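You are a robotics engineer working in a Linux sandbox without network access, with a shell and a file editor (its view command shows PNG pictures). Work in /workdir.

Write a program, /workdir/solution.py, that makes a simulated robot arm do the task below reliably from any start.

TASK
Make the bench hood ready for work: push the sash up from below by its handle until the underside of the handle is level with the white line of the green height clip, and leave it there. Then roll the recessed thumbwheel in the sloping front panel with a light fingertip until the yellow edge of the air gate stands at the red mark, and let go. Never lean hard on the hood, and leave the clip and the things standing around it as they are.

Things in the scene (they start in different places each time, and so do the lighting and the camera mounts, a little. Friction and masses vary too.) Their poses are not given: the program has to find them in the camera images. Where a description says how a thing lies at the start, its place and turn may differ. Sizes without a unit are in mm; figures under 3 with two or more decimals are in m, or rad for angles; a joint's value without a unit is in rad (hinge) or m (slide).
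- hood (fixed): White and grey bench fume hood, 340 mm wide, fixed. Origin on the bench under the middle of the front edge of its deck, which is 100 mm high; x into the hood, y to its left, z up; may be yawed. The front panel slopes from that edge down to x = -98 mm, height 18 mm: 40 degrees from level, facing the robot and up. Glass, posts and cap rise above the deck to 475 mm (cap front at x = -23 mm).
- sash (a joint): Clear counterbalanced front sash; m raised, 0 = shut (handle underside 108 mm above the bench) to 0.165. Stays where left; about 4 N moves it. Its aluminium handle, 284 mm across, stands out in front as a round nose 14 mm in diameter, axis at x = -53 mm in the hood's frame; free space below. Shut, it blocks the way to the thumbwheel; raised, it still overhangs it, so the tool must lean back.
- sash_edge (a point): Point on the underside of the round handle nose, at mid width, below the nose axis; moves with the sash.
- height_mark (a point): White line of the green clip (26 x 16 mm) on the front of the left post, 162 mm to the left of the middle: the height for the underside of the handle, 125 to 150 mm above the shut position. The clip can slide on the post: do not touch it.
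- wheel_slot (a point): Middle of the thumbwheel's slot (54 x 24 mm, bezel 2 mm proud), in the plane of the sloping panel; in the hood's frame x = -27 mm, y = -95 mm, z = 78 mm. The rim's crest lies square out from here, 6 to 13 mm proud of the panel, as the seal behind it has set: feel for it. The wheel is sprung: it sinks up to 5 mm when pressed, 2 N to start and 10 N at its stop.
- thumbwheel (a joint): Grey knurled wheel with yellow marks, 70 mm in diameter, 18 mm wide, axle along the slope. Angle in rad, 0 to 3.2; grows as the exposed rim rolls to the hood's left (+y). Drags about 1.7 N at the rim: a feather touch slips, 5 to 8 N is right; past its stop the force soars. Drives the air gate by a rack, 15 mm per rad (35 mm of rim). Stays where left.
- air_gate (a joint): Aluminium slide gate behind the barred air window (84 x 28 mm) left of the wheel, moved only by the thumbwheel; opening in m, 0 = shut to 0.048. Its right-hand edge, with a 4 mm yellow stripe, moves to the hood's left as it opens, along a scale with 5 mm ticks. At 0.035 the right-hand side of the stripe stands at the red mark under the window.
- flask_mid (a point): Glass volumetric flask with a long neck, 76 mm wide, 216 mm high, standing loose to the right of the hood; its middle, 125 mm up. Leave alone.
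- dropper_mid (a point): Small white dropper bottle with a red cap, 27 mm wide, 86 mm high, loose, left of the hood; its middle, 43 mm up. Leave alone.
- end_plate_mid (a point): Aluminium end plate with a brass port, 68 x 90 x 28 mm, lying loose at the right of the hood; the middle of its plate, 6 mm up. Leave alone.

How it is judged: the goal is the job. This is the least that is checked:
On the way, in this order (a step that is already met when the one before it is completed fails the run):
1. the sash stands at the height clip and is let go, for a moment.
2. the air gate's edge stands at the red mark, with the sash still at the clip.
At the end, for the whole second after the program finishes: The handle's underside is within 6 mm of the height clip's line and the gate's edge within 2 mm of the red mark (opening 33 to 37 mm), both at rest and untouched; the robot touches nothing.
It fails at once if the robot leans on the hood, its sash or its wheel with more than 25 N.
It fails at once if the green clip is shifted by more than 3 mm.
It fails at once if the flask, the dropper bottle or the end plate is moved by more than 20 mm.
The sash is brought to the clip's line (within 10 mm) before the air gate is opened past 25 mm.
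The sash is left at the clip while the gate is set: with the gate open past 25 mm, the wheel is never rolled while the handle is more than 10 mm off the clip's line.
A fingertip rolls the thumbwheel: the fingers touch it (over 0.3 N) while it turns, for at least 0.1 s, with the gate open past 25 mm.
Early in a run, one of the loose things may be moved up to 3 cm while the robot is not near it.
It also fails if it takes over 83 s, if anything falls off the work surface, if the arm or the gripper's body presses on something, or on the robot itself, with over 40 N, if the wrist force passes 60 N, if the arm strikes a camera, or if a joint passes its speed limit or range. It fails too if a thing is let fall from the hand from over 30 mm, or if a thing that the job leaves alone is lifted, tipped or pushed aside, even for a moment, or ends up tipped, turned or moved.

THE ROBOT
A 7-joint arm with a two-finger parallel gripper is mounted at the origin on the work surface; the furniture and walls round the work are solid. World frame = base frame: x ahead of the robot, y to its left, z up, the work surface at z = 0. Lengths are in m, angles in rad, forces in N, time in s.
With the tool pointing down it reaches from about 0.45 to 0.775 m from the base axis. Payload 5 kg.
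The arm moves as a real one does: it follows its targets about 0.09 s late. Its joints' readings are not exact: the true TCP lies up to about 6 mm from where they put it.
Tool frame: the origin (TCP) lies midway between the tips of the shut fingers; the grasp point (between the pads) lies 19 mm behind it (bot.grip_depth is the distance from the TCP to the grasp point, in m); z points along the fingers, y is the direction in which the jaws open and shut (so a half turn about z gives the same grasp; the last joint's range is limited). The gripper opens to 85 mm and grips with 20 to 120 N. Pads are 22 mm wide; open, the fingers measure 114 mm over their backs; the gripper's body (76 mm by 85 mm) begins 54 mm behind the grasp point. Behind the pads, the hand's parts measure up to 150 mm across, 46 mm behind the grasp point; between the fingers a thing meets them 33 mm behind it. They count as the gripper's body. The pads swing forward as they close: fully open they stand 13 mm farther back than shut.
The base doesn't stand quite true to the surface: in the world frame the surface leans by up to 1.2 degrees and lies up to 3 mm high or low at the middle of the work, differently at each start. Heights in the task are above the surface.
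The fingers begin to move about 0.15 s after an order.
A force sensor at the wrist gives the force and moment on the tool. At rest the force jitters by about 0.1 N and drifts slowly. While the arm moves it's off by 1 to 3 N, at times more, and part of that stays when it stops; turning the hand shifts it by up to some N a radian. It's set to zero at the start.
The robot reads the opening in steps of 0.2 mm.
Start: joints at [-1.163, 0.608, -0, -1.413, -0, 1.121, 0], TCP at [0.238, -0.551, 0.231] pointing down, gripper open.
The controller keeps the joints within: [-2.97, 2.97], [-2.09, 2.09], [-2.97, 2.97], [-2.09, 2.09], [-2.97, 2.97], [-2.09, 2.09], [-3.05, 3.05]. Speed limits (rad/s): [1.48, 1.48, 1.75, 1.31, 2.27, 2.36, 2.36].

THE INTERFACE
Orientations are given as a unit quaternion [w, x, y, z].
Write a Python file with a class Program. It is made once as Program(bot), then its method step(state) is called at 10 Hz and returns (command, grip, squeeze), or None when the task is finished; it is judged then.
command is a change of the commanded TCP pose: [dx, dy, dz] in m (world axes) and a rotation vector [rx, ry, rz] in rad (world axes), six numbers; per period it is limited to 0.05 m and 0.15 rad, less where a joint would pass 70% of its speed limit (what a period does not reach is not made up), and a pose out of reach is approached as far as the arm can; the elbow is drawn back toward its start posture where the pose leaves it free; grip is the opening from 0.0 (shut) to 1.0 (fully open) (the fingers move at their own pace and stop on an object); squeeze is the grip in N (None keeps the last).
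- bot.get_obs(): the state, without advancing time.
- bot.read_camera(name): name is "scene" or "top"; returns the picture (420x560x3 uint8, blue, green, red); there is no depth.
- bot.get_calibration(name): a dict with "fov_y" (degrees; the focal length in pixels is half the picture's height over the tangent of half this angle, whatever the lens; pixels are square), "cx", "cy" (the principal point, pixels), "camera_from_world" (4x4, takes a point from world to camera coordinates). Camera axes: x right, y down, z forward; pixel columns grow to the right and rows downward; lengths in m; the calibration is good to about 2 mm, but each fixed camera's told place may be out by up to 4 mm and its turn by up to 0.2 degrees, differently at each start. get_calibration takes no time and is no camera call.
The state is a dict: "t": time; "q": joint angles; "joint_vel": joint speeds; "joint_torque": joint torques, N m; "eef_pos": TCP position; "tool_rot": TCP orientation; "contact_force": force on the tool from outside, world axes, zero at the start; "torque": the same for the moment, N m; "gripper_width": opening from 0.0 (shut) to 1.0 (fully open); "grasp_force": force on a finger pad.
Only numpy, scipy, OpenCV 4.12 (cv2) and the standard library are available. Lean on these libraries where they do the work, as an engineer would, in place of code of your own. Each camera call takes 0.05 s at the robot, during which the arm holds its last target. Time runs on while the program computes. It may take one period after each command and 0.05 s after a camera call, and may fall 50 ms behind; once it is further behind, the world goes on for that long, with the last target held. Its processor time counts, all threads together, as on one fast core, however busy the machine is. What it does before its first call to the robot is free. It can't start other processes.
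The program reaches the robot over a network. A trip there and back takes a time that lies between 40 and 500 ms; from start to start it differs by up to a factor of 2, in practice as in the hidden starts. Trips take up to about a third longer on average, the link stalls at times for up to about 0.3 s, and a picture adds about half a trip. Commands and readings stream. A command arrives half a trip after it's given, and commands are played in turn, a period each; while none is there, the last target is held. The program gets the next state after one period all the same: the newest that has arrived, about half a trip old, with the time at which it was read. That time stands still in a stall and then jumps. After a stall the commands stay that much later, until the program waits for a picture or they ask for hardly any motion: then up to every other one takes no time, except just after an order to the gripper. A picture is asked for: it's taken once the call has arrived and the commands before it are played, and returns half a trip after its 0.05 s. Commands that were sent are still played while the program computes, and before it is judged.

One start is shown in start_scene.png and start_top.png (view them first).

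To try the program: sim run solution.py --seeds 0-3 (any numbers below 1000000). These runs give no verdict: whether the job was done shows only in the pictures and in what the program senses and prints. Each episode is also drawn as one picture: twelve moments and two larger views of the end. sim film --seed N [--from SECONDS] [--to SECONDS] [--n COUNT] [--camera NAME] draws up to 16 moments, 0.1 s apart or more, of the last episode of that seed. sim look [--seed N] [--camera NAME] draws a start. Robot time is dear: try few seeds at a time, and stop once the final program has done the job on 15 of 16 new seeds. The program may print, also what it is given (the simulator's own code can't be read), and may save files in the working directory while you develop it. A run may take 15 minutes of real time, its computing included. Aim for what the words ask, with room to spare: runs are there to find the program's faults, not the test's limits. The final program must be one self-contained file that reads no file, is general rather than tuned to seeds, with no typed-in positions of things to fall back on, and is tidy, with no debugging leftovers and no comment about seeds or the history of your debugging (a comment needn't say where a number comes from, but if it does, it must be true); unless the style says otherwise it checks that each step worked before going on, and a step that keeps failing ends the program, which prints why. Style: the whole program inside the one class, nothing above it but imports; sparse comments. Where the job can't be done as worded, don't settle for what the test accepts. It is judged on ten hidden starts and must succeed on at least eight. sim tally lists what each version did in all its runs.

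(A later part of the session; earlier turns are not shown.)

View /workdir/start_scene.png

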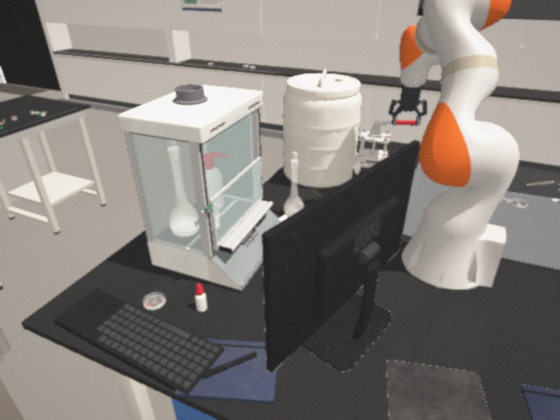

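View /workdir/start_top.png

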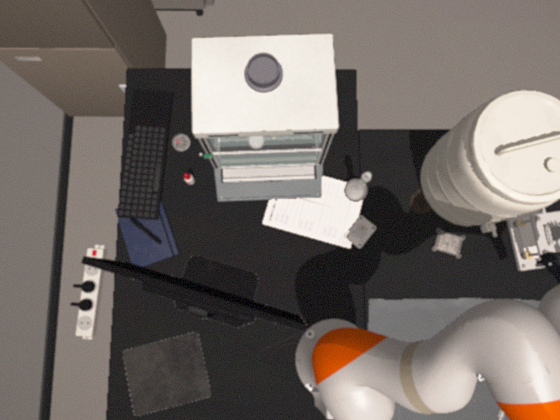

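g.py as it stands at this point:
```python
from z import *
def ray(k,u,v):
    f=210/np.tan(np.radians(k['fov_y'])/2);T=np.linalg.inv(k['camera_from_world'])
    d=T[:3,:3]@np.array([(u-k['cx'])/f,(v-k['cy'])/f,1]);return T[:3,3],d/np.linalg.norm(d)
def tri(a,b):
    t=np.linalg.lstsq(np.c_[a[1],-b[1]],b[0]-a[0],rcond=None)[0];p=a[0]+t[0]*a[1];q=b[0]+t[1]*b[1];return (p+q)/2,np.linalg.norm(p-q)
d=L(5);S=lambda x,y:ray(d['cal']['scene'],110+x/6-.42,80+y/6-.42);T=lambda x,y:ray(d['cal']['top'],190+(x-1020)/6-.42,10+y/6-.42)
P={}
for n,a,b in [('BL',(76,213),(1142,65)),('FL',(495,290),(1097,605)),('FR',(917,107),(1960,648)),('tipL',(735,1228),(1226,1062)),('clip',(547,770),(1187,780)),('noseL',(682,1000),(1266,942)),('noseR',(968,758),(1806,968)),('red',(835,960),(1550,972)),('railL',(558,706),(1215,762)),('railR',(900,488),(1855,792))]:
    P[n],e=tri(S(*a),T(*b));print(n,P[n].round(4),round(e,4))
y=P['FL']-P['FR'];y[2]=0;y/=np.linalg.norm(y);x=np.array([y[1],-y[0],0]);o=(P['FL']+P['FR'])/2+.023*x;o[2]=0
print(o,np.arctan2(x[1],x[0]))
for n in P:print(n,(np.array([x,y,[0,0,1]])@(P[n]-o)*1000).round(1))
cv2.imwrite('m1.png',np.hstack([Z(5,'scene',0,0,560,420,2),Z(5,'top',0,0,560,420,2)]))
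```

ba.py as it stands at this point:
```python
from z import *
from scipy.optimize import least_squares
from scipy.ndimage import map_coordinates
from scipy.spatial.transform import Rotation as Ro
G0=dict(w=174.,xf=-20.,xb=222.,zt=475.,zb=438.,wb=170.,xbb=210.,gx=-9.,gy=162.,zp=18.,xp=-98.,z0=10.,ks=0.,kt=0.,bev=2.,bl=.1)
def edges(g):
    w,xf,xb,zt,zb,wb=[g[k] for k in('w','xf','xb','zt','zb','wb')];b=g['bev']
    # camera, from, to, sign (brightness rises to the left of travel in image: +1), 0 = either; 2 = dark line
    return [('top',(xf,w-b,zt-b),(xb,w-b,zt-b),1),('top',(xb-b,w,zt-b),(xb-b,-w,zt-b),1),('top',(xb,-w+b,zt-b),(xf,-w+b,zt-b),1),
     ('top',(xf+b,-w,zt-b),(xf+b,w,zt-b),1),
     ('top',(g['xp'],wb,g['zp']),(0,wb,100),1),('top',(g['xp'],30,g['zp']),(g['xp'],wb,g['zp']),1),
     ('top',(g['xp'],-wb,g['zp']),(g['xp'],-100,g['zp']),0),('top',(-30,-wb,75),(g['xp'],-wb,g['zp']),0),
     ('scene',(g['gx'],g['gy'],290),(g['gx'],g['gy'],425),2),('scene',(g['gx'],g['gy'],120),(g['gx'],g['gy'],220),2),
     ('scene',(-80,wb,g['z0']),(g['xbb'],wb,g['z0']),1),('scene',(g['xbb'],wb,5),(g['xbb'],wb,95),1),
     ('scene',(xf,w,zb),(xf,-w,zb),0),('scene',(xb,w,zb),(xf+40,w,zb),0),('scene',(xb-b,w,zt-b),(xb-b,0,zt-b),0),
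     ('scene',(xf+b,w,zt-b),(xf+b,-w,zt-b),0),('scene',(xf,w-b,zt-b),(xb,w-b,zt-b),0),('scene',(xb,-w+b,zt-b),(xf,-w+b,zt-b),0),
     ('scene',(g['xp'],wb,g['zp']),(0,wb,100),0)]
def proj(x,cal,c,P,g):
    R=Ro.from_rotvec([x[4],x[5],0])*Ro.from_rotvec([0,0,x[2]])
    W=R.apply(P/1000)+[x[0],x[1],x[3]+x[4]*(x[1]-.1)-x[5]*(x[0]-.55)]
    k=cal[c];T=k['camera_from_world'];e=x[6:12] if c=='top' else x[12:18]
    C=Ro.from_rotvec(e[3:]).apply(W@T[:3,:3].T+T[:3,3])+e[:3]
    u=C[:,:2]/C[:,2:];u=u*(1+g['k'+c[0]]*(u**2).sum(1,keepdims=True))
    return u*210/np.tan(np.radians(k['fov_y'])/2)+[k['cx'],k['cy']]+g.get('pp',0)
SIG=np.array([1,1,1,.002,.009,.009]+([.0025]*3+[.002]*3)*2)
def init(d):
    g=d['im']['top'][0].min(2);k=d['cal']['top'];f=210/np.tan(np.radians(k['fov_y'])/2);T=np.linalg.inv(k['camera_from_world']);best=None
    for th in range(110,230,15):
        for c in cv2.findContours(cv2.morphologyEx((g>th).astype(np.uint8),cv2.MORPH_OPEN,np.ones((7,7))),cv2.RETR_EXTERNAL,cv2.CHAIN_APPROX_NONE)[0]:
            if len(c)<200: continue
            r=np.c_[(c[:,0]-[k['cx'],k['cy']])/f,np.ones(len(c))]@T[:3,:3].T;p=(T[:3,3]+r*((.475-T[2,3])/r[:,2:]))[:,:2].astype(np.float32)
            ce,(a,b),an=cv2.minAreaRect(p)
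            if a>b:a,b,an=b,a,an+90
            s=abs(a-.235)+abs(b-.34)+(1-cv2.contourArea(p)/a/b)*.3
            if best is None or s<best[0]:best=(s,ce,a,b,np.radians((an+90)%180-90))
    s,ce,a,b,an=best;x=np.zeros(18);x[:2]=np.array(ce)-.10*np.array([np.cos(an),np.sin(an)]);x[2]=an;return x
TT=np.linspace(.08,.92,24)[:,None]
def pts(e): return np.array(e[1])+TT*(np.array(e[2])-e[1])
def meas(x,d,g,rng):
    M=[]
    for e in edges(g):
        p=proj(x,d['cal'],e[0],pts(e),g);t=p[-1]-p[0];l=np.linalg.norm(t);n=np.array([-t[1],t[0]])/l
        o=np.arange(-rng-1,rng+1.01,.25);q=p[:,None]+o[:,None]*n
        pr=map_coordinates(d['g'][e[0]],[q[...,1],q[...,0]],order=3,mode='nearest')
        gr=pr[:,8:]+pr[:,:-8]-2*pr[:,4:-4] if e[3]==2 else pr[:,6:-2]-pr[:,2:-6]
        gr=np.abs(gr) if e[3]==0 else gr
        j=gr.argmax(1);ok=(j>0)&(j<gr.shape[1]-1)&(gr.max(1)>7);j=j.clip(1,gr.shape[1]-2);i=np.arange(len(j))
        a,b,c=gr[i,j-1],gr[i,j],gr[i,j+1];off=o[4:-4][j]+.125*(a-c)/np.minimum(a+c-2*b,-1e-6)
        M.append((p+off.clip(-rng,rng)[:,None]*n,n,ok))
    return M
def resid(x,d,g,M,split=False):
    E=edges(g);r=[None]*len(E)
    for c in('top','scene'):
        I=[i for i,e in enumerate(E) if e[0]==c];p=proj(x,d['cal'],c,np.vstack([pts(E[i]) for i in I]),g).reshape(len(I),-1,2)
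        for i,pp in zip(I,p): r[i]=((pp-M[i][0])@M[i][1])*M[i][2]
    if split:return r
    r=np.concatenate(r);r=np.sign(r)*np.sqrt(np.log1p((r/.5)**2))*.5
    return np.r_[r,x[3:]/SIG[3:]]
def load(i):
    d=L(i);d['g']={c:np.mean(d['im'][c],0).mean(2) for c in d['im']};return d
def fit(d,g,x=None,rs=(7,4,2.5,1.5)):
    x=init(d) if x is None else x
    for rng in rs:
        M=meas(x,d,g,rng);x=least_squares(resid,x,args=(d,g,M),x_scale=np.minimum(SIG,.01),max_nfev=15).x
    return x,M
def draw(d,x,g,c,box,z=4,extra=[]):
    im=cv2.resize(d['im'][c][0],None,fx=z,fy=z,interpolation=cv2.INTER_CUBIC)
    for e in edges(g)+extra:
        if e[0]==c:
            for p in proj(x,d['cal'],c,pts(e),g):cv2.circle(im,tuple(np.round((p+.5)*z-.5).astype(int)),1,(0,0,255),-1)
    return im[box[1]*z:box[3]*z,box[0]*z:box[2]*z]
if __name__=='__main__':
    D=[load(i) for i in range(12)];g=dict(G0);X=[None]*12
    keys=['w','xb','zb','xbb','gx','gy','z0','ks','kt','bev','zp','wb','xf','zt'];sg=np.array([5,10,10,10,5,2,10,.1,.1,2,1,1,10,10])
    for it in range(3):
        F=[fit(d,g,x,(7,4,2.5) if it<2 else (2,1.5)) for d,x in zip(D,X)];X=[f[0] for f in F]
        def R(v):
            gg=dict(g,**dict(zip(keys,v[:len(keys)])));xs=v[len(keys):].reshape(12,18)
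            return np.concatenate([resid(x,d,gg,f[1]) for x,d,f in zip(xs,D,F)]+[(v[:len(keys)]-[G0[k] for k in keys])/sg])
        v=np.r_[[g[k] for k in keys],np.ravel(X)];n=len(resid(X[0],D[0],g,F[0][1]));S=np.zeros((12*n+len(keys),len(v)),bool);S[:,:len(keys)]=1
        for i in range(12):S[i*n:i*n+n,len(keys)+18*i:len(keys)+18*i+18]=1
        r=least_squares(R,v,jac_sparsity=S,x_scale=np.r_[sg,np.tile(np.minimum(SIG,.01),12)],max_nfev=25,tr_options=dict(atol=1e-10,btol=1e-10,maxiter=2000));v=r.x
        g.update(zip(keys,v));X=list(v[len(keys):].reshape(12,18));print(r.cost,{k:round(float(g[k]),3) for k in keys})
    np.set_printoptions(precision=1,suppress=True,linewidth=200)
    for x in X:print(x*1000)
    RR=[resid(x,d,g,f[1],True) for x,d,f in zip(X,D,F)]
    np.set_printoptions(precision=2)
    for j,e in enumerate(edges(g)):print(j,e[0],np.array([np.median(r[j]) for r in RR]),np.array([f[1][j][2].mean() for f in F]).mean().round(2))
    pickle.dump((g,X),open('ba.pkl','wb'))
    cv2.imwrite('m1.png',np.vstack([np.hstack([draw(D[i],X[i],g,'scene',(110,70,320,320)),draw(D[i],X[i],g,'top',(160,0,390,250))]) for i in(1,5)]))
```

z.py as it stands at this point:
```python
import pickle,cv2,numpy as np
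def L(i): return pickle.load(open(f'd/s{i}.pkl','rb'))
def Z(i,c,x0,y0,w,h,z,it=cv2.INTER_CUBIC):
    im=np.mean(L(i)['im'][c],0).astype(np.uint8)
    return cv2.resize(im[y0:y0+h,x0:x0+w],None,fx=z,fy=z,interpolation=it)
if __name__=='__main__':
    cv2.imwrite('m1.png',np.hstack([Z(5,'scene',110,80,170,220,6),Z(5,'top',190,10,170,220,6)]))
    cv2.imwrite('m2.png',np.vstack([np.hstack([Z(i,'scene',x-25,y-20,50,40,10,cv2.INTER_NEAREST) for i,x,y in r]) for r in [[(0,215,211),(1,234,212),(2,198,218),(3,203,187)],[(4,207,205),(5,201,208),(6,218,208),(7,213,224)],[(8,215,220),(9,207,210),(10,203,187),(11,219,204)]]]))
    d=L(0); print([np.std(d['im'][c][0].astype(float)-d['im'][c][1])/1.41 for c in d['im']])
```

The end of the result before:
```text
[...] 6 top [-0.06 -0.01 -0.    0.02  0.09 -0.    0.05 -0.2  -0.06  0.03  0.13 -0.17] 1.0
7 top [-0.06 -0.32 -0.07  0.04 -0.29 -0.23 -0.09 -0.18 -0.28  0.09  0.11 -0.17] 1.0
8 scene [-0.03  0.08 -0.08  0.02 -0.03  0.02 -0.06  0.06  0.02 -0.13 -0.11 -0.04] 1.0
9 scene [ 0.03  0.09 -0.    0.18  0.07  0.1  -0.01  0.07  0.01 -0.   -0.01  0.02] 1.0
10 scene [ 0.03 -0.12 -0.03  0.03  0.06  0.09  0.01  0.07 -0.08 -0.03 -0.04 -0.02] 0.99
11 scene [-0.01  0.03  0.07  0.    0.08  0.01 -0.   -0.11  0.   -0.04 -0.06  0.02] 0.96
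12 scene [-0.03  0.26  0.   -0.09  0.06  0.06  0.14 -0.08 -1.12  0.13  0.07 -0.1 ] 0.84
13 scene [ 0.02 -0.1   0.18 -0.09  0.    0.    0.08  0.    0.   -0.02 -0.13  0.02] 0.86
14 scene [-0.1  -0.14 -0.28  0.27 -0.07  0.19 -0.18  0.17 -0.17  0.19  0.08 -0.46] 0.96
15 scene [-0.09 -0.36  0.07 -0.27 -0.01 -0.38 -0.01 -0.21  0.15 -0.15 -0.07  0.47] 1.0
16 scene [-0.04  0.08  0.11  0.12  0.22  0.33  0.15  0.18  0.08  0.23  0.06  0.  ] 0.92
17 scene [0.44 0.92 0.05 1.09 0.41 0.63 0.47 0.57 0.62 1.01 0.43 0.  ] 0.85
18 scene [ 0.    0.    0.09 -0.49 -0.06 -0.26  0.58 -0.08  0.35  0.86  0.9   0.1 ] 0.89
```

```bash
cd /workdir; sed -i "s/'z0','ks','kt','bev'/'z0','pp','bev'/; s/10,.1,.1,2,1,1/10,.5,2,1,1/; s/bl=.1/pp=0./" ba.py; python3 ba.py | head -16
cat > ob.py <<'E'
from z import *
import io,contextlib
with contextlib.redirect_stdout(io.StringIO()): from g import ray,tri
d=L(5);S=lambda x,y:ray(d['cal']['scene'],x/2,y/2);T=lambda x,y:ray(d['cal']['top'],(x-1120)/2,y/2)
for n,a,b in [('monL',(560,463),(1292,537)),('monR',(850,293),(1735,655)),('flasktop',(594,320),(1861,348)),('barrel lid',(686,183),(2222,332))]:print(n,tri(S(*a),T(*b)))
for n,uv,z in[('barrel left rim',(2060,320),.39),('barrel near rim',(2170,415),.39),('base',(1965,360),.05),('jig',(2150,440),.15)]:
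    o,r=T(*uv);print(n,o+r*(z-o[2])/r[2])
E
python3 ob.py
```

```text
269.6473264985682 {'w': 173.088, 'xb': 224.134, 'zb': 435.22, 'xbb': 210.0, 'gx': -8.717, 'gy': 161.562, 'z0': 11.202, 'pp': -0.289, 'bev': 2.795, 'zp': 16.972, 'wb': 170.421, 'xf': -19.938, 'zt': 472.616}
280.8770505785823 {'w': 172.749, 'xb': 224.097, 'zb': 434.926, 'xbb': 209.893, 'gx': -8.86, 'gy': 161.538, 'z0': 10.999, 'pp': -0.335, 'bev': 2.693, 'zp': 16.934, 'wb': 170.425, 'xf': -19.85, 'zt': 472.237}
228.34017176236722 {'w': 172.741, 'xb': 224.014, 'zb': 435.14, 'xbb': 209.696, 'gx': -8.918, 'gy': 161.433, 'z0': 11.195, 'pp': -0.277, 'bev': 2.7, 'zp': 17.029, 'wb': 170.404, 'xf': -19.969, 'zt': 472.198}
[ 550.1  168.7 -148.6    0.4    9.6   -3.     1.1   -3.4    0.4    1.2   -0.2   -0.     2.7    0.8   -2.2    0.7    1.4    1.4]
[580.7 194.4 129.   -2.1  -3.   10.7   1.6   0.2   1.4  -1.7  -1.5   0.1  -0.7   2.3  -0.3   1.1   0.1  -0.2]
[ 572.9  234.8 -124.    -1.5   14.    -9.     1.5   -2.    -0.     0.8    0.2    0.6    1.1    3.4   -0.5   -1.7    0.     0.5]
[688.4  96.6  24.8  -0.7   2.4 -23.    1.5   0.2   1.6  -0.4   0.9   0.3  -0.6   0.3  -1.4   0.6  -1.1   0.8]
[ 592.4  199.3 -129.6    0.2   -5.1    8.3    1.9    0.1    2.3   -1.     0.1    1.2   -0.6   -1.2   -2.9    2.9   -1.    -0.9]
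[654.4 181.  -68.3  -1.6  12.3  -5.9   2.8   0.5   2.9  -0.9  -0.6   1.6  -1.2   0.9  -2.4   1.8  -1.5  -0.9]
[618.3 145.9 -39.4   1.    0.5   7.7   2.2  -0.3   0.2  -0.7   0.7   0.1  -0.5  -0.4  -2.7   1.6  -0.4   0.2]
[558.2 217.7 -85.2  -0.1  13.3 -15.9   2.3  -1.7  -0.    1.3  -1.3   0.4   0.6   1.8  -2.2   1.3   0.7  -0.2]
[595.9 227.6  80.4   0.1  -2.4   1.1   2.2  -0.1   1.   -1.4   0.3  -0.2  -0.7   0.2  -2.3   2.   -0.4   0.7]
[629.6 156.6  81.6  -1.6  -4.7   9.4   0.7  -2.5   1.6   0.3   0.5   0.1   2.3   2.   -0.8  -0.9   1.1   0.9]
[ 664.3  123.3 -110.6   -0.7    7.1    7.4    1.5   -1.5    1.8   -0.5    0.2    0.2    0.9    0.8   -2.1    0.7    0.3    0.8]
[ 566.9  173.  -140.3   -1.9   -6.5   -7.6    0.6    1.2    3.6   -0.2    0.7   -0.3   -0.6   -0.5   -0.7    0.1   -0.1   -0.3]
0 top [-0.07 -0.18  0.03 -0.25 -0.08 -0.43 -0.1  -0.09 -0.09 -0.2  -0.34  0.11] 1.0
monL (array([0.28891482, 0.61499287, 0.42691134]), np.float64(0.006918509504782622))
monR (array([0.13905941, 0.10551736, 0.41475291]), np.float64(0.010307722654514651))
flasktop (array([ 0.54805176, -0.08565865,  0.24379904]), np.float64(0.010527284270482586))
barrel lid (array([ 0.5191423 , -0.50092889,  0.39093672]), np.float64(0.008027218326442513))
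barrel left rim [ 0.53521905 -0.30646629  0.39      ]
barrel near rim [ 0.41351412 -0.42690396  0.39      ]
base [ 0.56922427 -0.28848238  0.05      ]
jig [ 0.41866321 -0.51884293  0.15      ]
```

```bash
cd /workdir; cat > rect.py <<'E'
from ba import *
g,X=pickle.load(open('ba.pkl','rb'))
def rect(d,x,c,o,a,b,A,B):
    P=np.array(o)+A[None,:,None]*np.array(a)+B[:,None,None]*np.array(b);uv=proj(x,d['cal'],c,P.reshape(-1,3),g).reshape(len(B),len(A),2).astype(np.float32)
    return cv2.remap(np.mean(d['im'][c],0).astype(np.uint8),uv[...,0],uv[...,1],cv2.INTER_CUBIC)
if __name__=='__main__':
  I=[];J=[]
  for i in range(12):
    d=load(i);x=X[i]
    a=rect(d,x,'scene',(0,142,0),(-1,0,0),(0,0,1),np.arange(-10,80,.3),np.arange(150,85,-.3))
    cv2.circle(a,(int(63/.3),int(35/.3)),int(7/.3),(0,0,255),1)
    s=np.array([.766,0,.643])
    b=rect(d,x,'scene',(-27,0,77.4),(0,-1,0),s,np.arange(-80,140,.7333),np.arange(30,-50,-.7333))
    I.append(np.vstack([a,b[:,:a.shape[1]]]))
    for c in('scene','top'):
        im=np.mean(d['im'][c],0);gr=im[...,1]-np.maximum(im[...,0],im[...,2]);p=proj(x,d['cal'],c,np.array([[-14,162,245.]]),g)[0].astype(int)
        w=np.zeros_like(gr);w[p[1]-12:p[1]+12,p[0]-12:p[0]+12]=1;w*=gr/(im.mean(2)+20);w=np.clip(w/w.max()-.2,0,.3);v,u=np.indices(w.shape);uv=np.array([(w*u).sum(),(w*v).sum()])/w.sum()
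        r=least_squares(lambda q:proj(x,d['cal'],c,np.array([[q[0],162,q[1]] if c=='scene' else [q[0],q[1],zz]]),g)[0]-uv,[-14,245]).x;zz=r[1];print(c,r.round(1),end=' ')
    print()
  cv2.imwrite('m1.png',np.vstack([np.hstack(I[j:j+6]) for j in(0,6)]))
E
python3 rect.py
```

View /workdir/m1.png

```text
scene [-10.  246.2] top [-10.7 165.8] 
scene [-11.9 242.6] top [-13.8 167.4] 
scene [ -9.2 249.4] top [-10.  167.2] 
scene [-10.8 249.2] top [-10.6 166.1] 
scene [ -8.7 255.4] top [-10.2 166.8] 
scene [ -8.9 246.3] top [-10.1 166.3] 
scene [-10.7 238. ] top [-11.3 166.4] 
scene [-10.2 253.4] top [-11.3 166.5] 
scene [-11. 249.] top [-11.1 165.4] 
scene [-11.5 250. ] top [-10.1 166.5] 
scene [ -9.1 252.2] top [-10.7 166.8] 
scene [ -9.7 243.5] top [-10.3 166.6]
```

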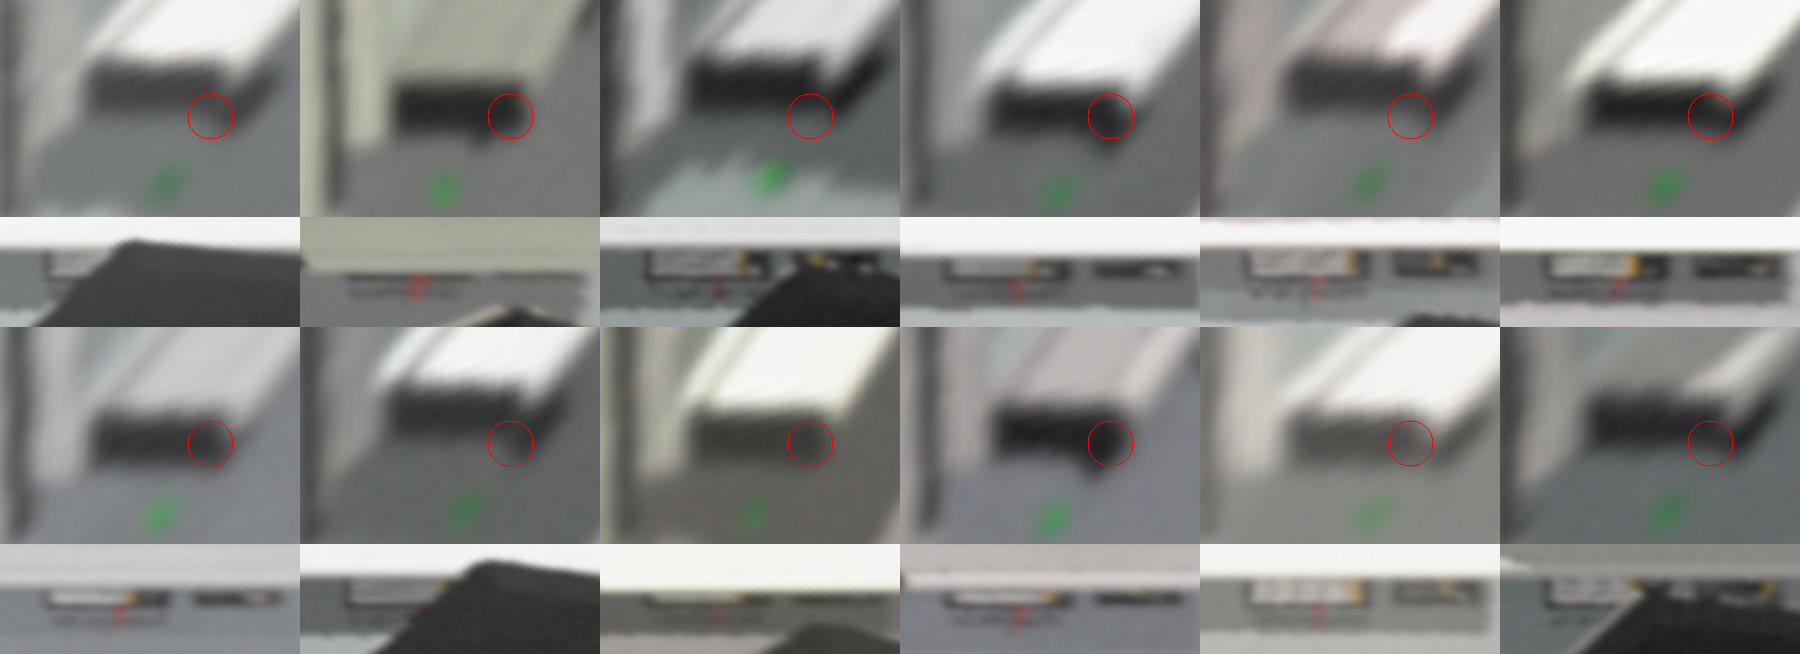

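```bash
cd /workdir; cat > clip.py <<'E'
from rect import *
H=[246.2,242.6,249.4,249.2,255.4,246.3,238,253.4,249,250,252.2,243.5]
D=[load(i) for i in range(12)];st=.1
def grid(a,x0,y0,sx,sy):
    a=a.copy()
    for k in range(-300,300,5):
        u=int((k-x0)/sx);v=int((k-y0)/sy)
        if 0<=u<a.shape[1]:cv2.line(a,(u,0),(u,10),(0,0,255));cv2.putText(a,str(k),(u-10,22),0,.35,(0,0,255))
        if 0<=v<a.shape[0]:cv2.line(a,(0,v),(10,v),(0,0,255));cv2.putText(a,str(k),(12,v+3),0,.35,(0,0,255))
    return a
def av(c,o,a,b,A,B,I=range(12),gain=1):
    m=np.mean([rect(D[i],X[i],c,np.add(o,(0,0,H[i])),a,b,A,B) for i in I],0);return grid(np.clip(m*gain,0,255).astype(np.uint8),A[0],B[0],A[1]-A[0],B[1]-B[0])
Y=np.arange(195,135,-st)[:600];Zs=np.arange(25,-25,-st)[:500]
r1=[av('top',(0,0,8),(0,1,0),(1,0,0),Y,Zs-10,gain=1.8),av('scene',(-15,0,0),(0,1,0),(0,0,1),Y,Zs,[0,2,4,11,10,7]),av('scene',(-15,0,0),(0,1,0),(0,0,1),Y,Zs,[1,3,8,9])]
r2=[av('scene',(0,175,0),(1,0,0),(0,0,1),Y-175,Zs,I) for I in([0,2,4,11,10,7],[1,3,8,9],[5,6])]
cv2.imwrite('m1.png',np.vstack([np.hstack(r1),np.hstack(r2)]))
E
python3 clip.py
```

View /workdir/m1.png

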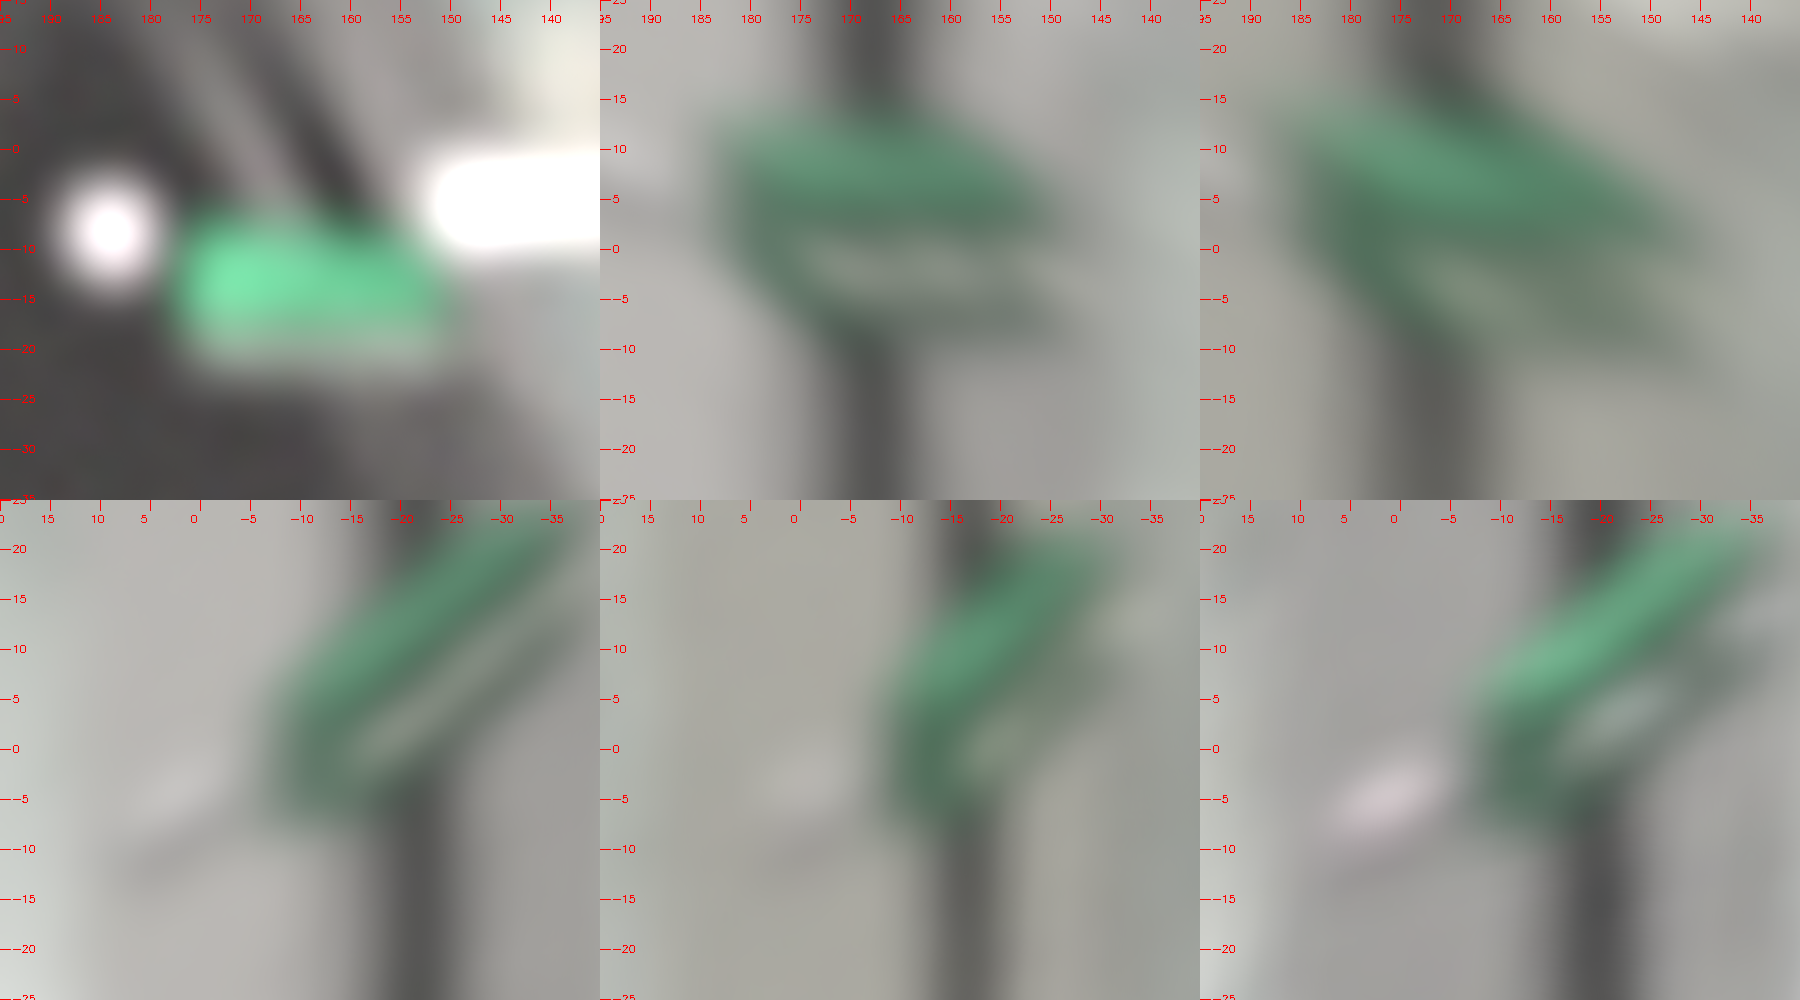

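```bash
cd /workdir; cat > solution.py <<'E'
import cv2
import numpy as np
from scipy.ndimage import gaussian_filter1d, map_coordinates
from scipy.optimize import least_squares
from scipy.spatial.transform import Rotation as Rot


class Program:
    """Raises the hood's sash to the clip, then rolls the air gate to the red mark.

    Points are in the hood's frame unless they are named world.
    """

    class Failed(Exception):
        pass

    DT = 0.1
    SHOULDER = np.array([0.0, 0.0, 0.36])
    WRIST_TO_TCP = 0.2993
    WRIST_REACH_MIN = 0.424  # the elbow's limit is met at 0.412
    TIP_HALF = np.array([0.011, 0.008])

    NOSE_X, NOSE_R = -0.053, 0.007
    SLOT = np.array([-0.027, -0.095, 0.0775])
    WHEEL_R = 0.035
    LEFT = np.array([0.0, 1.0, 0.0])
    UP = np.array([0.0, 0.0, 1.0])
    SLOPE = np.array([0.766, 0.0, 0.643])
    NORMAL = np.array([-0.643, 0.0, 0.766])

    # Edges of the hood as each camera sees them, in mm. Kind: 1 = lighter to the
    # right of the direction of travel, 0 = either way, 2 = a dark line.
    EDGES = {
        "top": [
            ((-20, 170, 469.5), (224, 170, 469.5), 1),
            ((221.3, 173, 469.5), (221.3, -173, 469.5), 1),
            ((224, -170, 469.5), (-20, -170, 469.5), 1),
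            ((-17.3, -173, 469.5), (-17.3, 173, 469.5), 1),
            ((-98, 170.4, 17), (0, 170.4, 100), 1),
            ((-98, 30, 17), (-98, 170.4, 17), 1),
            ((-98, -170.4, 17), (-98, -100, 17), 0),
            ((-30, -170.4, 75), (-98, -170.4, 17), 0),
        ],
        "scene": [
            ((-8.9, 161.4, 290), (-8.9, 161.4, 425), 2),
            ((-8.9, 161.4, 120), (-8.9, 161.4, 220), 2),
            ((-80, 170.4, 11.2), (210, 170.4, 11.2), 1),
            ((209.7, 170.4, 12), (209.7, 170.4, 95), 1),
            ((-20, 172.7, 435.1), (-20, -172.7, 435.1), 0),
            ((224, 172.7, 435.1), (20, 172.7, 435.1), 0),
            ((221.3, 173, 469.5), (221.3, 0, 469.5), 0),
            ((-17.3, 173, 469.5), (-17.3, -173, 469.5), 0),
            ((-20, 170, 469.5), (224, 170, 469.5), 0),
            ((-98, 170.4, 17), (0, 170.4, 100), 0),
        ],
    }
    CAP_TOP, CAP_SIZE, CAP_MID_X = 0.47, (0.24, 0.34), 0.102
    # Spread of: hood x, y, yaw; bench height and lean; each camera's place and turn.
    SPREAD = np.array([1, 1, 1, 0.002, 0.009, 0.009] + ([0.0025] * 3 + [0.002] * 3) * 2)

    def __init__(self, bot):
        self.bot = bot
        self.cal = {name: bot.get_calibration(name) for name in self.EDGES}
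        self.state = None
        self.bias = np.zeros(3)
        self.job = self.run()

    def step(self, state):
        self.state = state
        try:
            return next(self.job), 0.0, 40.0
        except StopIteration:
            return None

    def run(self):
        try:
            self.find_hood()
            yield from self.travel()
            yield from self.raise_sash()
            yield from self.set_gate()
        except self.Failed as error:
            print("Stopped:", error)

    # ---- vision ----

    def picture(self, name, count=1):
        return np.mean([self.bot.read_camera(name) for _ in range(count)], 0, dtype=np.float32)

    def focal(self, name):
        return 210 / np.tan(np.radians(self.cal[name]["fov_y"]) / 2)

    @staticmethod
    def hood_pose(fit):
        turn = Rot.from_rotvec([fit[4], fit[5], 0]) * Rot.from_rotvec([0, 0, fit[2]])
        height = fit[3] + fit[4] * (fit[1] - 0.1) - fit[5] * (fit[0] - 0.55)
        return turn, np.array([fit[0], fit[1], height])

    def project(self, name, points, fit=None):
        fit = self.fit if fit is None else fit
        turn, origin = self.hood_pose(fit)
        cal = self.cal[name]
        told = np.asarray(cal["camera_from_world"])
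        error = fit[6:12] if name == "top" else fit[12:18]
        p = (np.asarray(points) @ turn.as_matrix().T + origin) @ told[:3, :3].T + told[:3, 3]
        p = p @ Rot.from_rotvec(error[3:]).as_matrix().T + error[:3]
        return p[..., :2] / p[..., 2:] * self.focal(name) + [cal["cx"] - 0.28, cal["cy"] - 0.28]

    def sample(self, name, image, points):
        uv = self.project(name, points).astype(np.float32)
        return cv2.remap(image, uv[..., 0], uv[..., 1], cv2.INTER_CUBIC)

    def find_cap(self, image):
        """Rough hood pose from the bright rectangle of its cap, seen from above."""
        cal = self.cal["top"]
        camera = np.linalg.inv(cal["camera_from_world"])
        grey = cv2.morphologyEx(image.min(2), cv2.MORPH_OPEN, np.ones((7, 7)))
        found = []
        for level in range(110, 230, 15):
            mask = (grey > level).astype(np.uint8)
            for outline in cv2.findContours(mask, cv2.RETR_EXTERNAL, cv2.CHAIN_APPROX_NONE)[0]:
                if len(outline) < 200:
                    continue
                xy = (outline[:, 0] - [cal["cx"], cal["cy"]]) / self.focal("top")
                rays = np.c_[xy, np.ones(len(xy))] @ camera[:3, :3].T
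                flat = camera[:3, 3] + rays * (self.CAP_TOP - camera[2, 3]) / rays[:, 2:]
                flat = flat[:, :2].astype(np.float32)
                middle, (depth, width), angle = cv2.minAreaRect(flat)
                if depth > width:
                    depth, width, angle = width, depth, angle + 90
                misfit = np.abs(np.subtract((depth, width), self.CAP_SIZE)).sum()
                misfit += 0.3 * (1 - cv2.contourArea(flat) / (depth * width))
                yaw = np.radians((angle + 90) % 180 - 90)
                ahead = np.array([np.cos(yaw), np.sin(yaw)])
                # The cap's far edge may lie outside the picture, so go by the near one.
                front = np.array(middle) - depth / 2 * ahead
                found.append((misfit, *(front + (self.CAP_SIZE[0] / 2 - self.CAP_MID_X) * ahead), yaw))
        if not found or min(found)[0] > 0.08:
            raise self.Failed("the hood's cap is not in view")
        return np.r_[min(found)[1:], np.zeros(15)]

    def match_edges(self, name, grey, points, reach):
        """For each model point: the nearby image edge, its normal and whether it is clear."""
        pixels = self.project(name, points)
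        along = pixels[:, -1] - pixels[:, 0]
        normals = (along[:, ::-1] * [-1, 1] / np.linalg.norm(along, axis=1, keepdims=True))[:, None]
        offsets = np.arange(-reach - 1, reach + 1.01, 0.25)
        at = pixels[:, :, None] + offsets[:, None] * normals[:, :, None]
        profile = map_coordinates(grey, [at[..., 1], at[..., 0]], mode="nearest")
        rise = profile[..., 6:-2] - profile[..., 2:-6]
        dip = profile[..., 8:] + profile[..., :-8] - 2 * profile[..., 4:-4]
        kinds = np.array([edge[2] for edge in self.EDGES[name]])[:, None, None]
        score = np.choose(kinds, [np.abs(rise), rise, dip])
        best = score.argmax(-1)
        clear = (best > 0) & (best < score.shape[-1] - 1) & (score.max(-1) > 7)
        return pixels + offsets[4:-4][best][..., None] * normals, normals, clear

    def find_hood(self):
        images = {name: self.picture(name) for name in self.EDGES}
        self.fit = self.find_cap(images["top"])
        share = np.linspace(0.08, 0.92, 24)[:, None]
        points = {name: np.array([a + share * np.subtract(b, a) for a, b, _ in edges]) / 1000
                  for name, edges in self.EDGES.items()}

        def misses(fit):
            return np.concatenate([
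                (((self.project(name, points[name], fit) - seen) * normals).sum(-1) * clear).ravel()
                for name, (seen, normals, clear) in matches.items()])

        def residuals(fit):
            miss = misses(fit)
            return np.r_[0.5 * np.sign(miss) * np.sqrt(np.log1p(4 * miss ** 2)), fit[3:] / self.SPREAD[3:]]

        for reach in (7, 4, 2.5, 1.5):
            matches = {name: self.match_edges(name, images[name].mean(2), points[name], reach)
                       for name in self.EDGES}
            self.fit = least_squares(residuals, self.fit, x_scale=np.minimum(self.SPREAD, 0.01), max_nfev=10).x
        clear = np.concatenate([match[2].ravel() for match in matches.values()])
        self.agree = np.mean(clear & (np.abs(misses(self.fit)) < 0.7))
        if self.agree < 0.6:
            raise self.Failed("the hood's outline does not fit the pictures")
        self.turn, self.origin = self.hood_pose(self.fit)
        self.clip_height = self.see_clip(images["scene"])
        self.sash_start = self.see_sash(images["scene"])
        print(f"hood {self.fit[:3].round(3)}, clip {self.clip_height * 1000:.1f} mm, handle {self.sash_start * 1000:.1f} mm")

    def see_clip(self, image):
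        """Height of the clip's white line."""
        x, z = np.meshgrid(np.arange(-0.045, 0.025, 0.0005), np.arange(0.2, 0.29, 0.0005))
        patch = self.sample("scene", image, np.dstack([x, np.full_like(x, 0.162), z]))
        green = (patch[..., 1] - patch[..., [0, 2]].max(2)) / (patch.mean(2) + 20)
        if green.max() < 0.1:
            raise self.Failed("the green clip is not in view")
        weight = np.clip(green / green.max() - 0.2, 0, 0.3)
        blobs = cv2.connectedComponents((weight > 0).astype(np.uint8))[1]
        weight *= blobs == blobs.flat[green.argmax()]
        return np.average(z, weights=weight) - 0.001  # the clip's top face shows greenest

    def see_sash(self, image):
        """Height of the handle's underside, from the black cap on its left end."""
        step = 0.00025
        x, z = np.meshgrid(np.arange(-0.044, -0.024, 0.001), np.arange(0.095, 0.3, step))
        shade = self.sample("scene", image.mean(2), np.dstack([x, np.full_like(x, 0.142), z])).mean(1)
        smooth = np.log(gaussian_filter1d(shade, 6) + 10)
        span = 44
        dark = np.minimum(smooth[2 * span:], smooth[:-2 * span]) - smooth[span:-span]
        if dark.max() < 0.15:
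            raise self.Failed("the sash's handle is not in view")
        middle = dark.argmax() + span
        rise = gaussian_filter1d(shade, 3, order=1)
        lower = middle - span + rise[middle - span:middle].argmin()
        upper = middle + rise[middle:middle + span].argmax()
        self.dbg = (dark.max(), (upper - lower) * step)
        return (z[lower, 0] + z[upper, 0]) / 2 - self.NOSE_R

    # ---- motion ----

    def tcp(self):
        return self.turn.inv().apply(self.state["eef_pos"] - self.origin)

    def tool(self):
        return self.turn.inv() * Rot.from_quat(self.state["tool_rot"], scalar_first=True)

    def force(self):
        return self.turn.inv().apply(self.state["contact_force"]) - self.bias

    def command(self, point, turn=None):
        turn = self.aim_turn if turn is None else turn
        change = np.r_[self.turn.apply(point - self.aim), self.turn.apply((turn * self.aim_turn.inv()).as_rotvec())]
        self.aim, self.aim_turn = np.array(point), turn
        return change

    def hold(self, periods):
        for _ in range(periods):
            yield np.zeros(6)

    def settle(self):
        """Waits until fresh readings show the arm at rest."""
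        yield from self.hold(3)
        for _ in range(25):
            time, point = self.state["t"], self.tcp()
            yield np.zeros(6)
            if self.state["t"] > time and np.linalg.norm(self.tcp() - point) < 0.00015:
                return

    def move(self, point, turn=None, speed=0.12, spin=0.5, limit=None):
        start, first = self.aim, self.aim_turn
        swing = np.zeros(3) if turn is None else (turn * first.inv()).as_rotvec()
        seconds = max(np.linalg.norm(point - start) / speed, np.linalg.norm(swing) / spin)
        count = int(np.ceil(seconds / self.DT)) + 1
        for share in (1 - np.cos(np.pi * np.arange(1, count + 1) / count)) / 2:
            if limit and np.linalg.norm(self.force()) > limit:
                raise self.Failed("the hand met something on its way")
            yield self.command(start + share * (point - start), Rot.from_rotvec(share * swing) * first)

    def arrive(self):
        """Makes up what the arm did not reach in free space, and zeroes the force."""
        goal, turn = self.aim, self.aim_turn
        for _ in range(4):
            yield from self.settle()
            if np.linalg.norm(self.tcp() - goal) < 0.001 and (turn * self.tool().inv()).magnitude() < 0.01:
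                self.bias = self.bias + self.force()
                return
            print("arrive miss", self.state["t"], (self.tcp() - goal) * 1000, (turn * self.tool().inv()).magnitude())
            self.aim, self.aim_turn = self.tcp(), self.tool()
            yield from self.move(goal, turn)
        raise self.Failed("the arm cannot reach its pose at the hood")

    def leaning(self, pitch, least, points):
        """Tool pitched down towards the hood, the wrist swung left as far as the elbow needs."""
        pitch = np.radians(pitch)
        x = np.array([np.sin(pitch), 0, np.cos(pitch)])
        for lean in np.radians(np.arange(least, 50)):
            z = np.array([np.cos(lean) * np.cos(pitch), -np.sin(lean), -np.cos(lean) * np.sin(pitch)])
            wrists = self.turn.apply(np.array(points) - self.WRIST_TO_TCP * z) + self.origin
            if np.linalg.norm(wrists - self.SHOULDER, axis=1).min() > self.WRIST_REACH_MIN:
                print("lean", np.degrees(lean), wrists.round(3).tolist())
                return Rot.from_matrix(np.c_[x, np.cross(z, x), z])
        raise self.Failed("the hood stands too near the arm")

    def travel(self):
        """Rises above everything on the bench and swings round to the front of the hood."""
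        self.aim, self.aim_turn = self.tcp(), self.tool()
        start, first = np.array(self.state["eef_pos"]), self.aim_turn
        front = self.turn.apply([-0.16, -0.04, 0]) + self.origin
        radii = np.hypot(*start[:2]), np.hypot(*front[:2])
        bearings = np.arctan2(start[1], start[0]), np.arctan2(front[1], front[0])
        count = 44
        for share in np.arange(1, count + 1) / count:
            rise, draw, swing = (1 - np.cos(np.pi * np.clip([share / 0.45, (share - 0.1) / 0.5, (share - 0.3) / 0.7], 0, 1))) / 2
            radius = radii[0] + draw * (min(radii[1], 0.44) - radii[0])
            bearing = bearings[0] + swing * (bearings[1] - bearings[0])
            world = np.array([radius * np.cos(bearing), radius * np.sin(bearing), start[2] + rise * (0.47 - start[2])])
            spun = self.turn.inv() * Rot.from_rotvec([0, 0, bearing - bearings[0]]) * self.turn * first
            yield self.command(self.turn.inv().apply(world - self.origin), spun)

    # ---- sash ----

    def raise_sash(self):
        pitch, y = 48, -0.045
        face = np.array([np.sin(np.radians(pitch)), 0, np.cos(np.radians(pitch))])
        inward = np.cross(self.LEFT, face)

        def under(height):
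            nose = np.array([self.NOSE_X, y, height + self.NOSE_R])
            return nose - (self.NOSE_R + self.TIP_HALF[0]) * face + 0.018 * inward

        below = under(self.sash_start - 0.016)
        before = below + [-0.03, 0, 0.015]
        turn = self.leaning(pitch, 0, [before, below, under(self.clip_height) + [-0.03, 0, -0.06], under(self.clip_height) + [-0.03, 0, 0]])
        yield from self.move(before + [0, 0, 0.1], turn, speed=0.16)
        yield from self.move(before)
        yield from self.arrive()
        yield from self.move(below, speed=0.05, limit=12)
        yield from self.move(under(self.sash_start + 0.01), speed=0.025, limit=18)
        yield from self.move(under(self.clip_height - 0.015), speed=0.05, limit=18)
        for _ in range(4):
            yield from self.settle()
            gap = self.clip_height - self.see_sash(self.picture("scene"))
            print("gap", self.state["t"], gap * 1000, self.dbg, self.force())
            if gap < 0.0015:
                break
            yield from self.move(self.aim + gap * self.UP, speed=0.02, limit=18)
        yield from self.move(self.aim + [-0.012, 0, -0.012], speed=0.05)
        yield from self.move(self.aim + [-0.02, 0, 0], speed=0.08)
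        yield from self.settle()
        gap = self.clip_height - self.see_sash(self.picture("scene"))
        print("gap", self.state["t"], gap * 1000, self.dbg, self.force())

    # ---- gate ----

    def touch(self, point):
        yield from self.move(point, speed=0.05)
        yield from self.settle()
        self.bias = self.bias + self.force()
        while self.force() @ self.NORMAL < 3.5 and (self.aim - point) @ self.NORMAL > -0.025:
            yield self.command(self.aim - 0.0005 * self.NORMAL)
        yield from self.settle()
        print("touch", self.state["t"], ((self.tcp() + self.corner - self.SLOT) @ self.NORMAL * 1000).round(2), ((self.aim + self.corner - self.SLOT) @ self.NORMAL * 1000).round(2), self.force().round(1))

    def set_gate(self):
        near = self.SLOT + [-0.011, -0.008, 0]
        turn = self.leaning(58, 18, [near + h * self.NORMAL + s * self.LEFT for h in (0.003, 0.03) for s in (-0.015, 0.01)])
        self.corner = min((turn.apply([a * self.TIP_HALF[0], b * self.TIP_HALF[1], 0]) for a in (-1, 1) for b in (-1, 1)), key=lambda c: c @ self.NORMAL)
        base = self.SLOT + 0.003 * self.SLOPE - self.corner
        yield from self.move(base + 0.03 * self.NORMAL, turn)
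        yield from self.arrive()
        self.picture("top"); self.picture("scene")
        for s in (0.007, 0, -0.007):
            yield from self.touch(base + 0.018 * self.NORMAL + s * self.LEFT)
            yield from self.move(self.aim + 0.009 * self.NORMAL, speed=0.03)
        for _ in range(3):
            yield from self.touch(self.aim)
            yield from self.move(self.aim + 0.014 * self.LEFT, speed=0.015, limit=15)
            yield from self.settle()
            yield from self.move(self.aim + 0.009 * self.NORMAL, speed=0.03)
            self.picture("top"); self.picture("scene")
            yield from self.move(self.aim - 0.014 * self.LEFT, speed=0.03)
        yield from self.move(self.aim + 0.02 * self.NORMAL)
        yield from self.move(self.aim + [-0.06, -0.04, 0.25], speed=0.15)
        yield from self.settle()
        self.picture("top"); self.picture("scene")
E
cat > wrap.txt <<'E'

import pickle as _pk, time as _tm
_P = Program
class _Bot:
    def __init__(s,b,log): s.b=b; s.log=log
    def __getattr__(s,n): return getattr(s.b,n)
    def read_camera(s,n):
        im=s.b.read_camera(n); s.log['im'].append((n,s.log['st'][-1]['t'],im)); return im
class Program(_P):
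    def __init__(s,bot):
        s.log=dict(im=[],st=[],aim=[]); _P.__init__(s,_Bot(bot,s.log))
    def step(s,st):
        s.log['st'].append(st)
        try: r=_P.step(s,st)
        except Exception:
            import traceback; print(traceback.format_exc()); r=None
        s.log['aim'].append(getattr(s,'aim',np.zeros(3)))
        if r is None:
            s.log.update(cal=s.cal,fit=s.fit,vars={k:v for k,v in vars(s).items() if isinstance(v,(float,np.ndarray,list))})
            n='/workdir/runs/%d.pkl'%int(abs(s.cal['top']['camera_from_world'][0][3])*1e6); print(n)
            _pk.dump(s.log,open(n,'wb'))
        return r
E
mkdir -p runs; cat > off.py <<'E'
import pickle,time,numpy as np
from solution import Program
class B:
    def __init__(s,d):s.d=d
    def get_calibration(s,n):return s.d['cal'][n]
    def read_camera(s,n):return s.d['im'][n][0]
g,X=pickle.load(open('ba.pkl','rb'))
for i in range(12):
    p=Program(B(pickle.load(open(f'd/s{i}.pkl','rb'))));t=time.process_time();p.find_hood();print('   ',round(time.process_time()-t,2),round(p.agree,2),((p.fit-X[i])[:6]*1000).round(1),np.round(p.dbg,4))
E
OMP_NUM_THREADS=1 OPENBLAS_NUM_THREADS=1 python3 off.py
```

```text
hood [ 0.551  0.168 -0.148], clip 244.8 mm, handle 116.6 mm
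    0.3 0.94 [ 0.5 -0.5  0.8 -0.1  1.3  0.3] [0.4566 0.0158]
hood [0.581 0.194 0.13 ], clip 241.1 mm, handle 110.8 mm
    0.39 0.9 [ 0.5 -0.5  1.4 -0.1  1.8  0.5] [0.8098 0.0165]
hood [ 0.573  0.235 -0.124], clip 247.9 mm, handle 117.6 mm
    0.39 0.94 [ 0.  -0.1 -0.   0.1  0.  -0.1] [0.7112 0.0168]
hood [0.689 0.096 0.026], clip 247.9 mm, handle 110.1 mm
    0.39 0.86 [ 0.3 -0.3  0.8 -0.1  1.1  0.5] [0.7601 0.0148]
hood [ 0.593  0.199 -0.129], clip 253.9 mm, handle 117.8 mm
    0.46 0.92 [ 0.7 -0.6  0.8 -0.2  1.4  0.4] [0.5859 0.0165]
hood [ 0.656  0.18  -0.067], clip 245.1 mm, handle 111.5 mm
    0.61 0.87 [ 1.2 -1.2  1.2 -0.4  2.6  1.5] [0.8818 0.014 ]
hood [ 0.619  0.145 -0.038], clip 236.8 mm, handle 109.1 mm
    0.63 0.93 [ 0.5 -0.4  1.  -0.2  1.3  0.3] [0.6959 0.0168]
hood [ 0.559  0.217 -0.083], clip 251.4 mm, handle 117.4 mm
    0.46 0.9 [ 1.2 -1.1  1.8 -0.5  2.3  1. ] [0.5255 0.0168]
hood [0.597 0.227 0.082], clip 247.4 mm, handle 110.4 mm
    0.43 0.88 [ 0.7 -0.5  1.6 -0.2  1.4  0.4] [0.3847 0.0158]
hood [0.63  0.156 0.082], clip 248.9 mm, handle 112.0 mm
    0.48 0.83 [ 0.2 -0.2  0.4 -0.   0.6 -0.2] [0.9772 0.015 ]
hood [ 0.664  0.123 -0.11 ], clip 250.6 mm, handle 109.5 mm
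    0.51 0.88 [ 0.  -0.3  0.2  0.1  0.4  0.6] [0.4233 0.016 ]
hood [ 0.567  0.173 -0.14 ], clip 242.1 mm, handle 114.8 mm
    0.38 0.89 [-0.  -0.   0.4  0.1 -0.2 -0.1] [0.7215 0.016 ]
```

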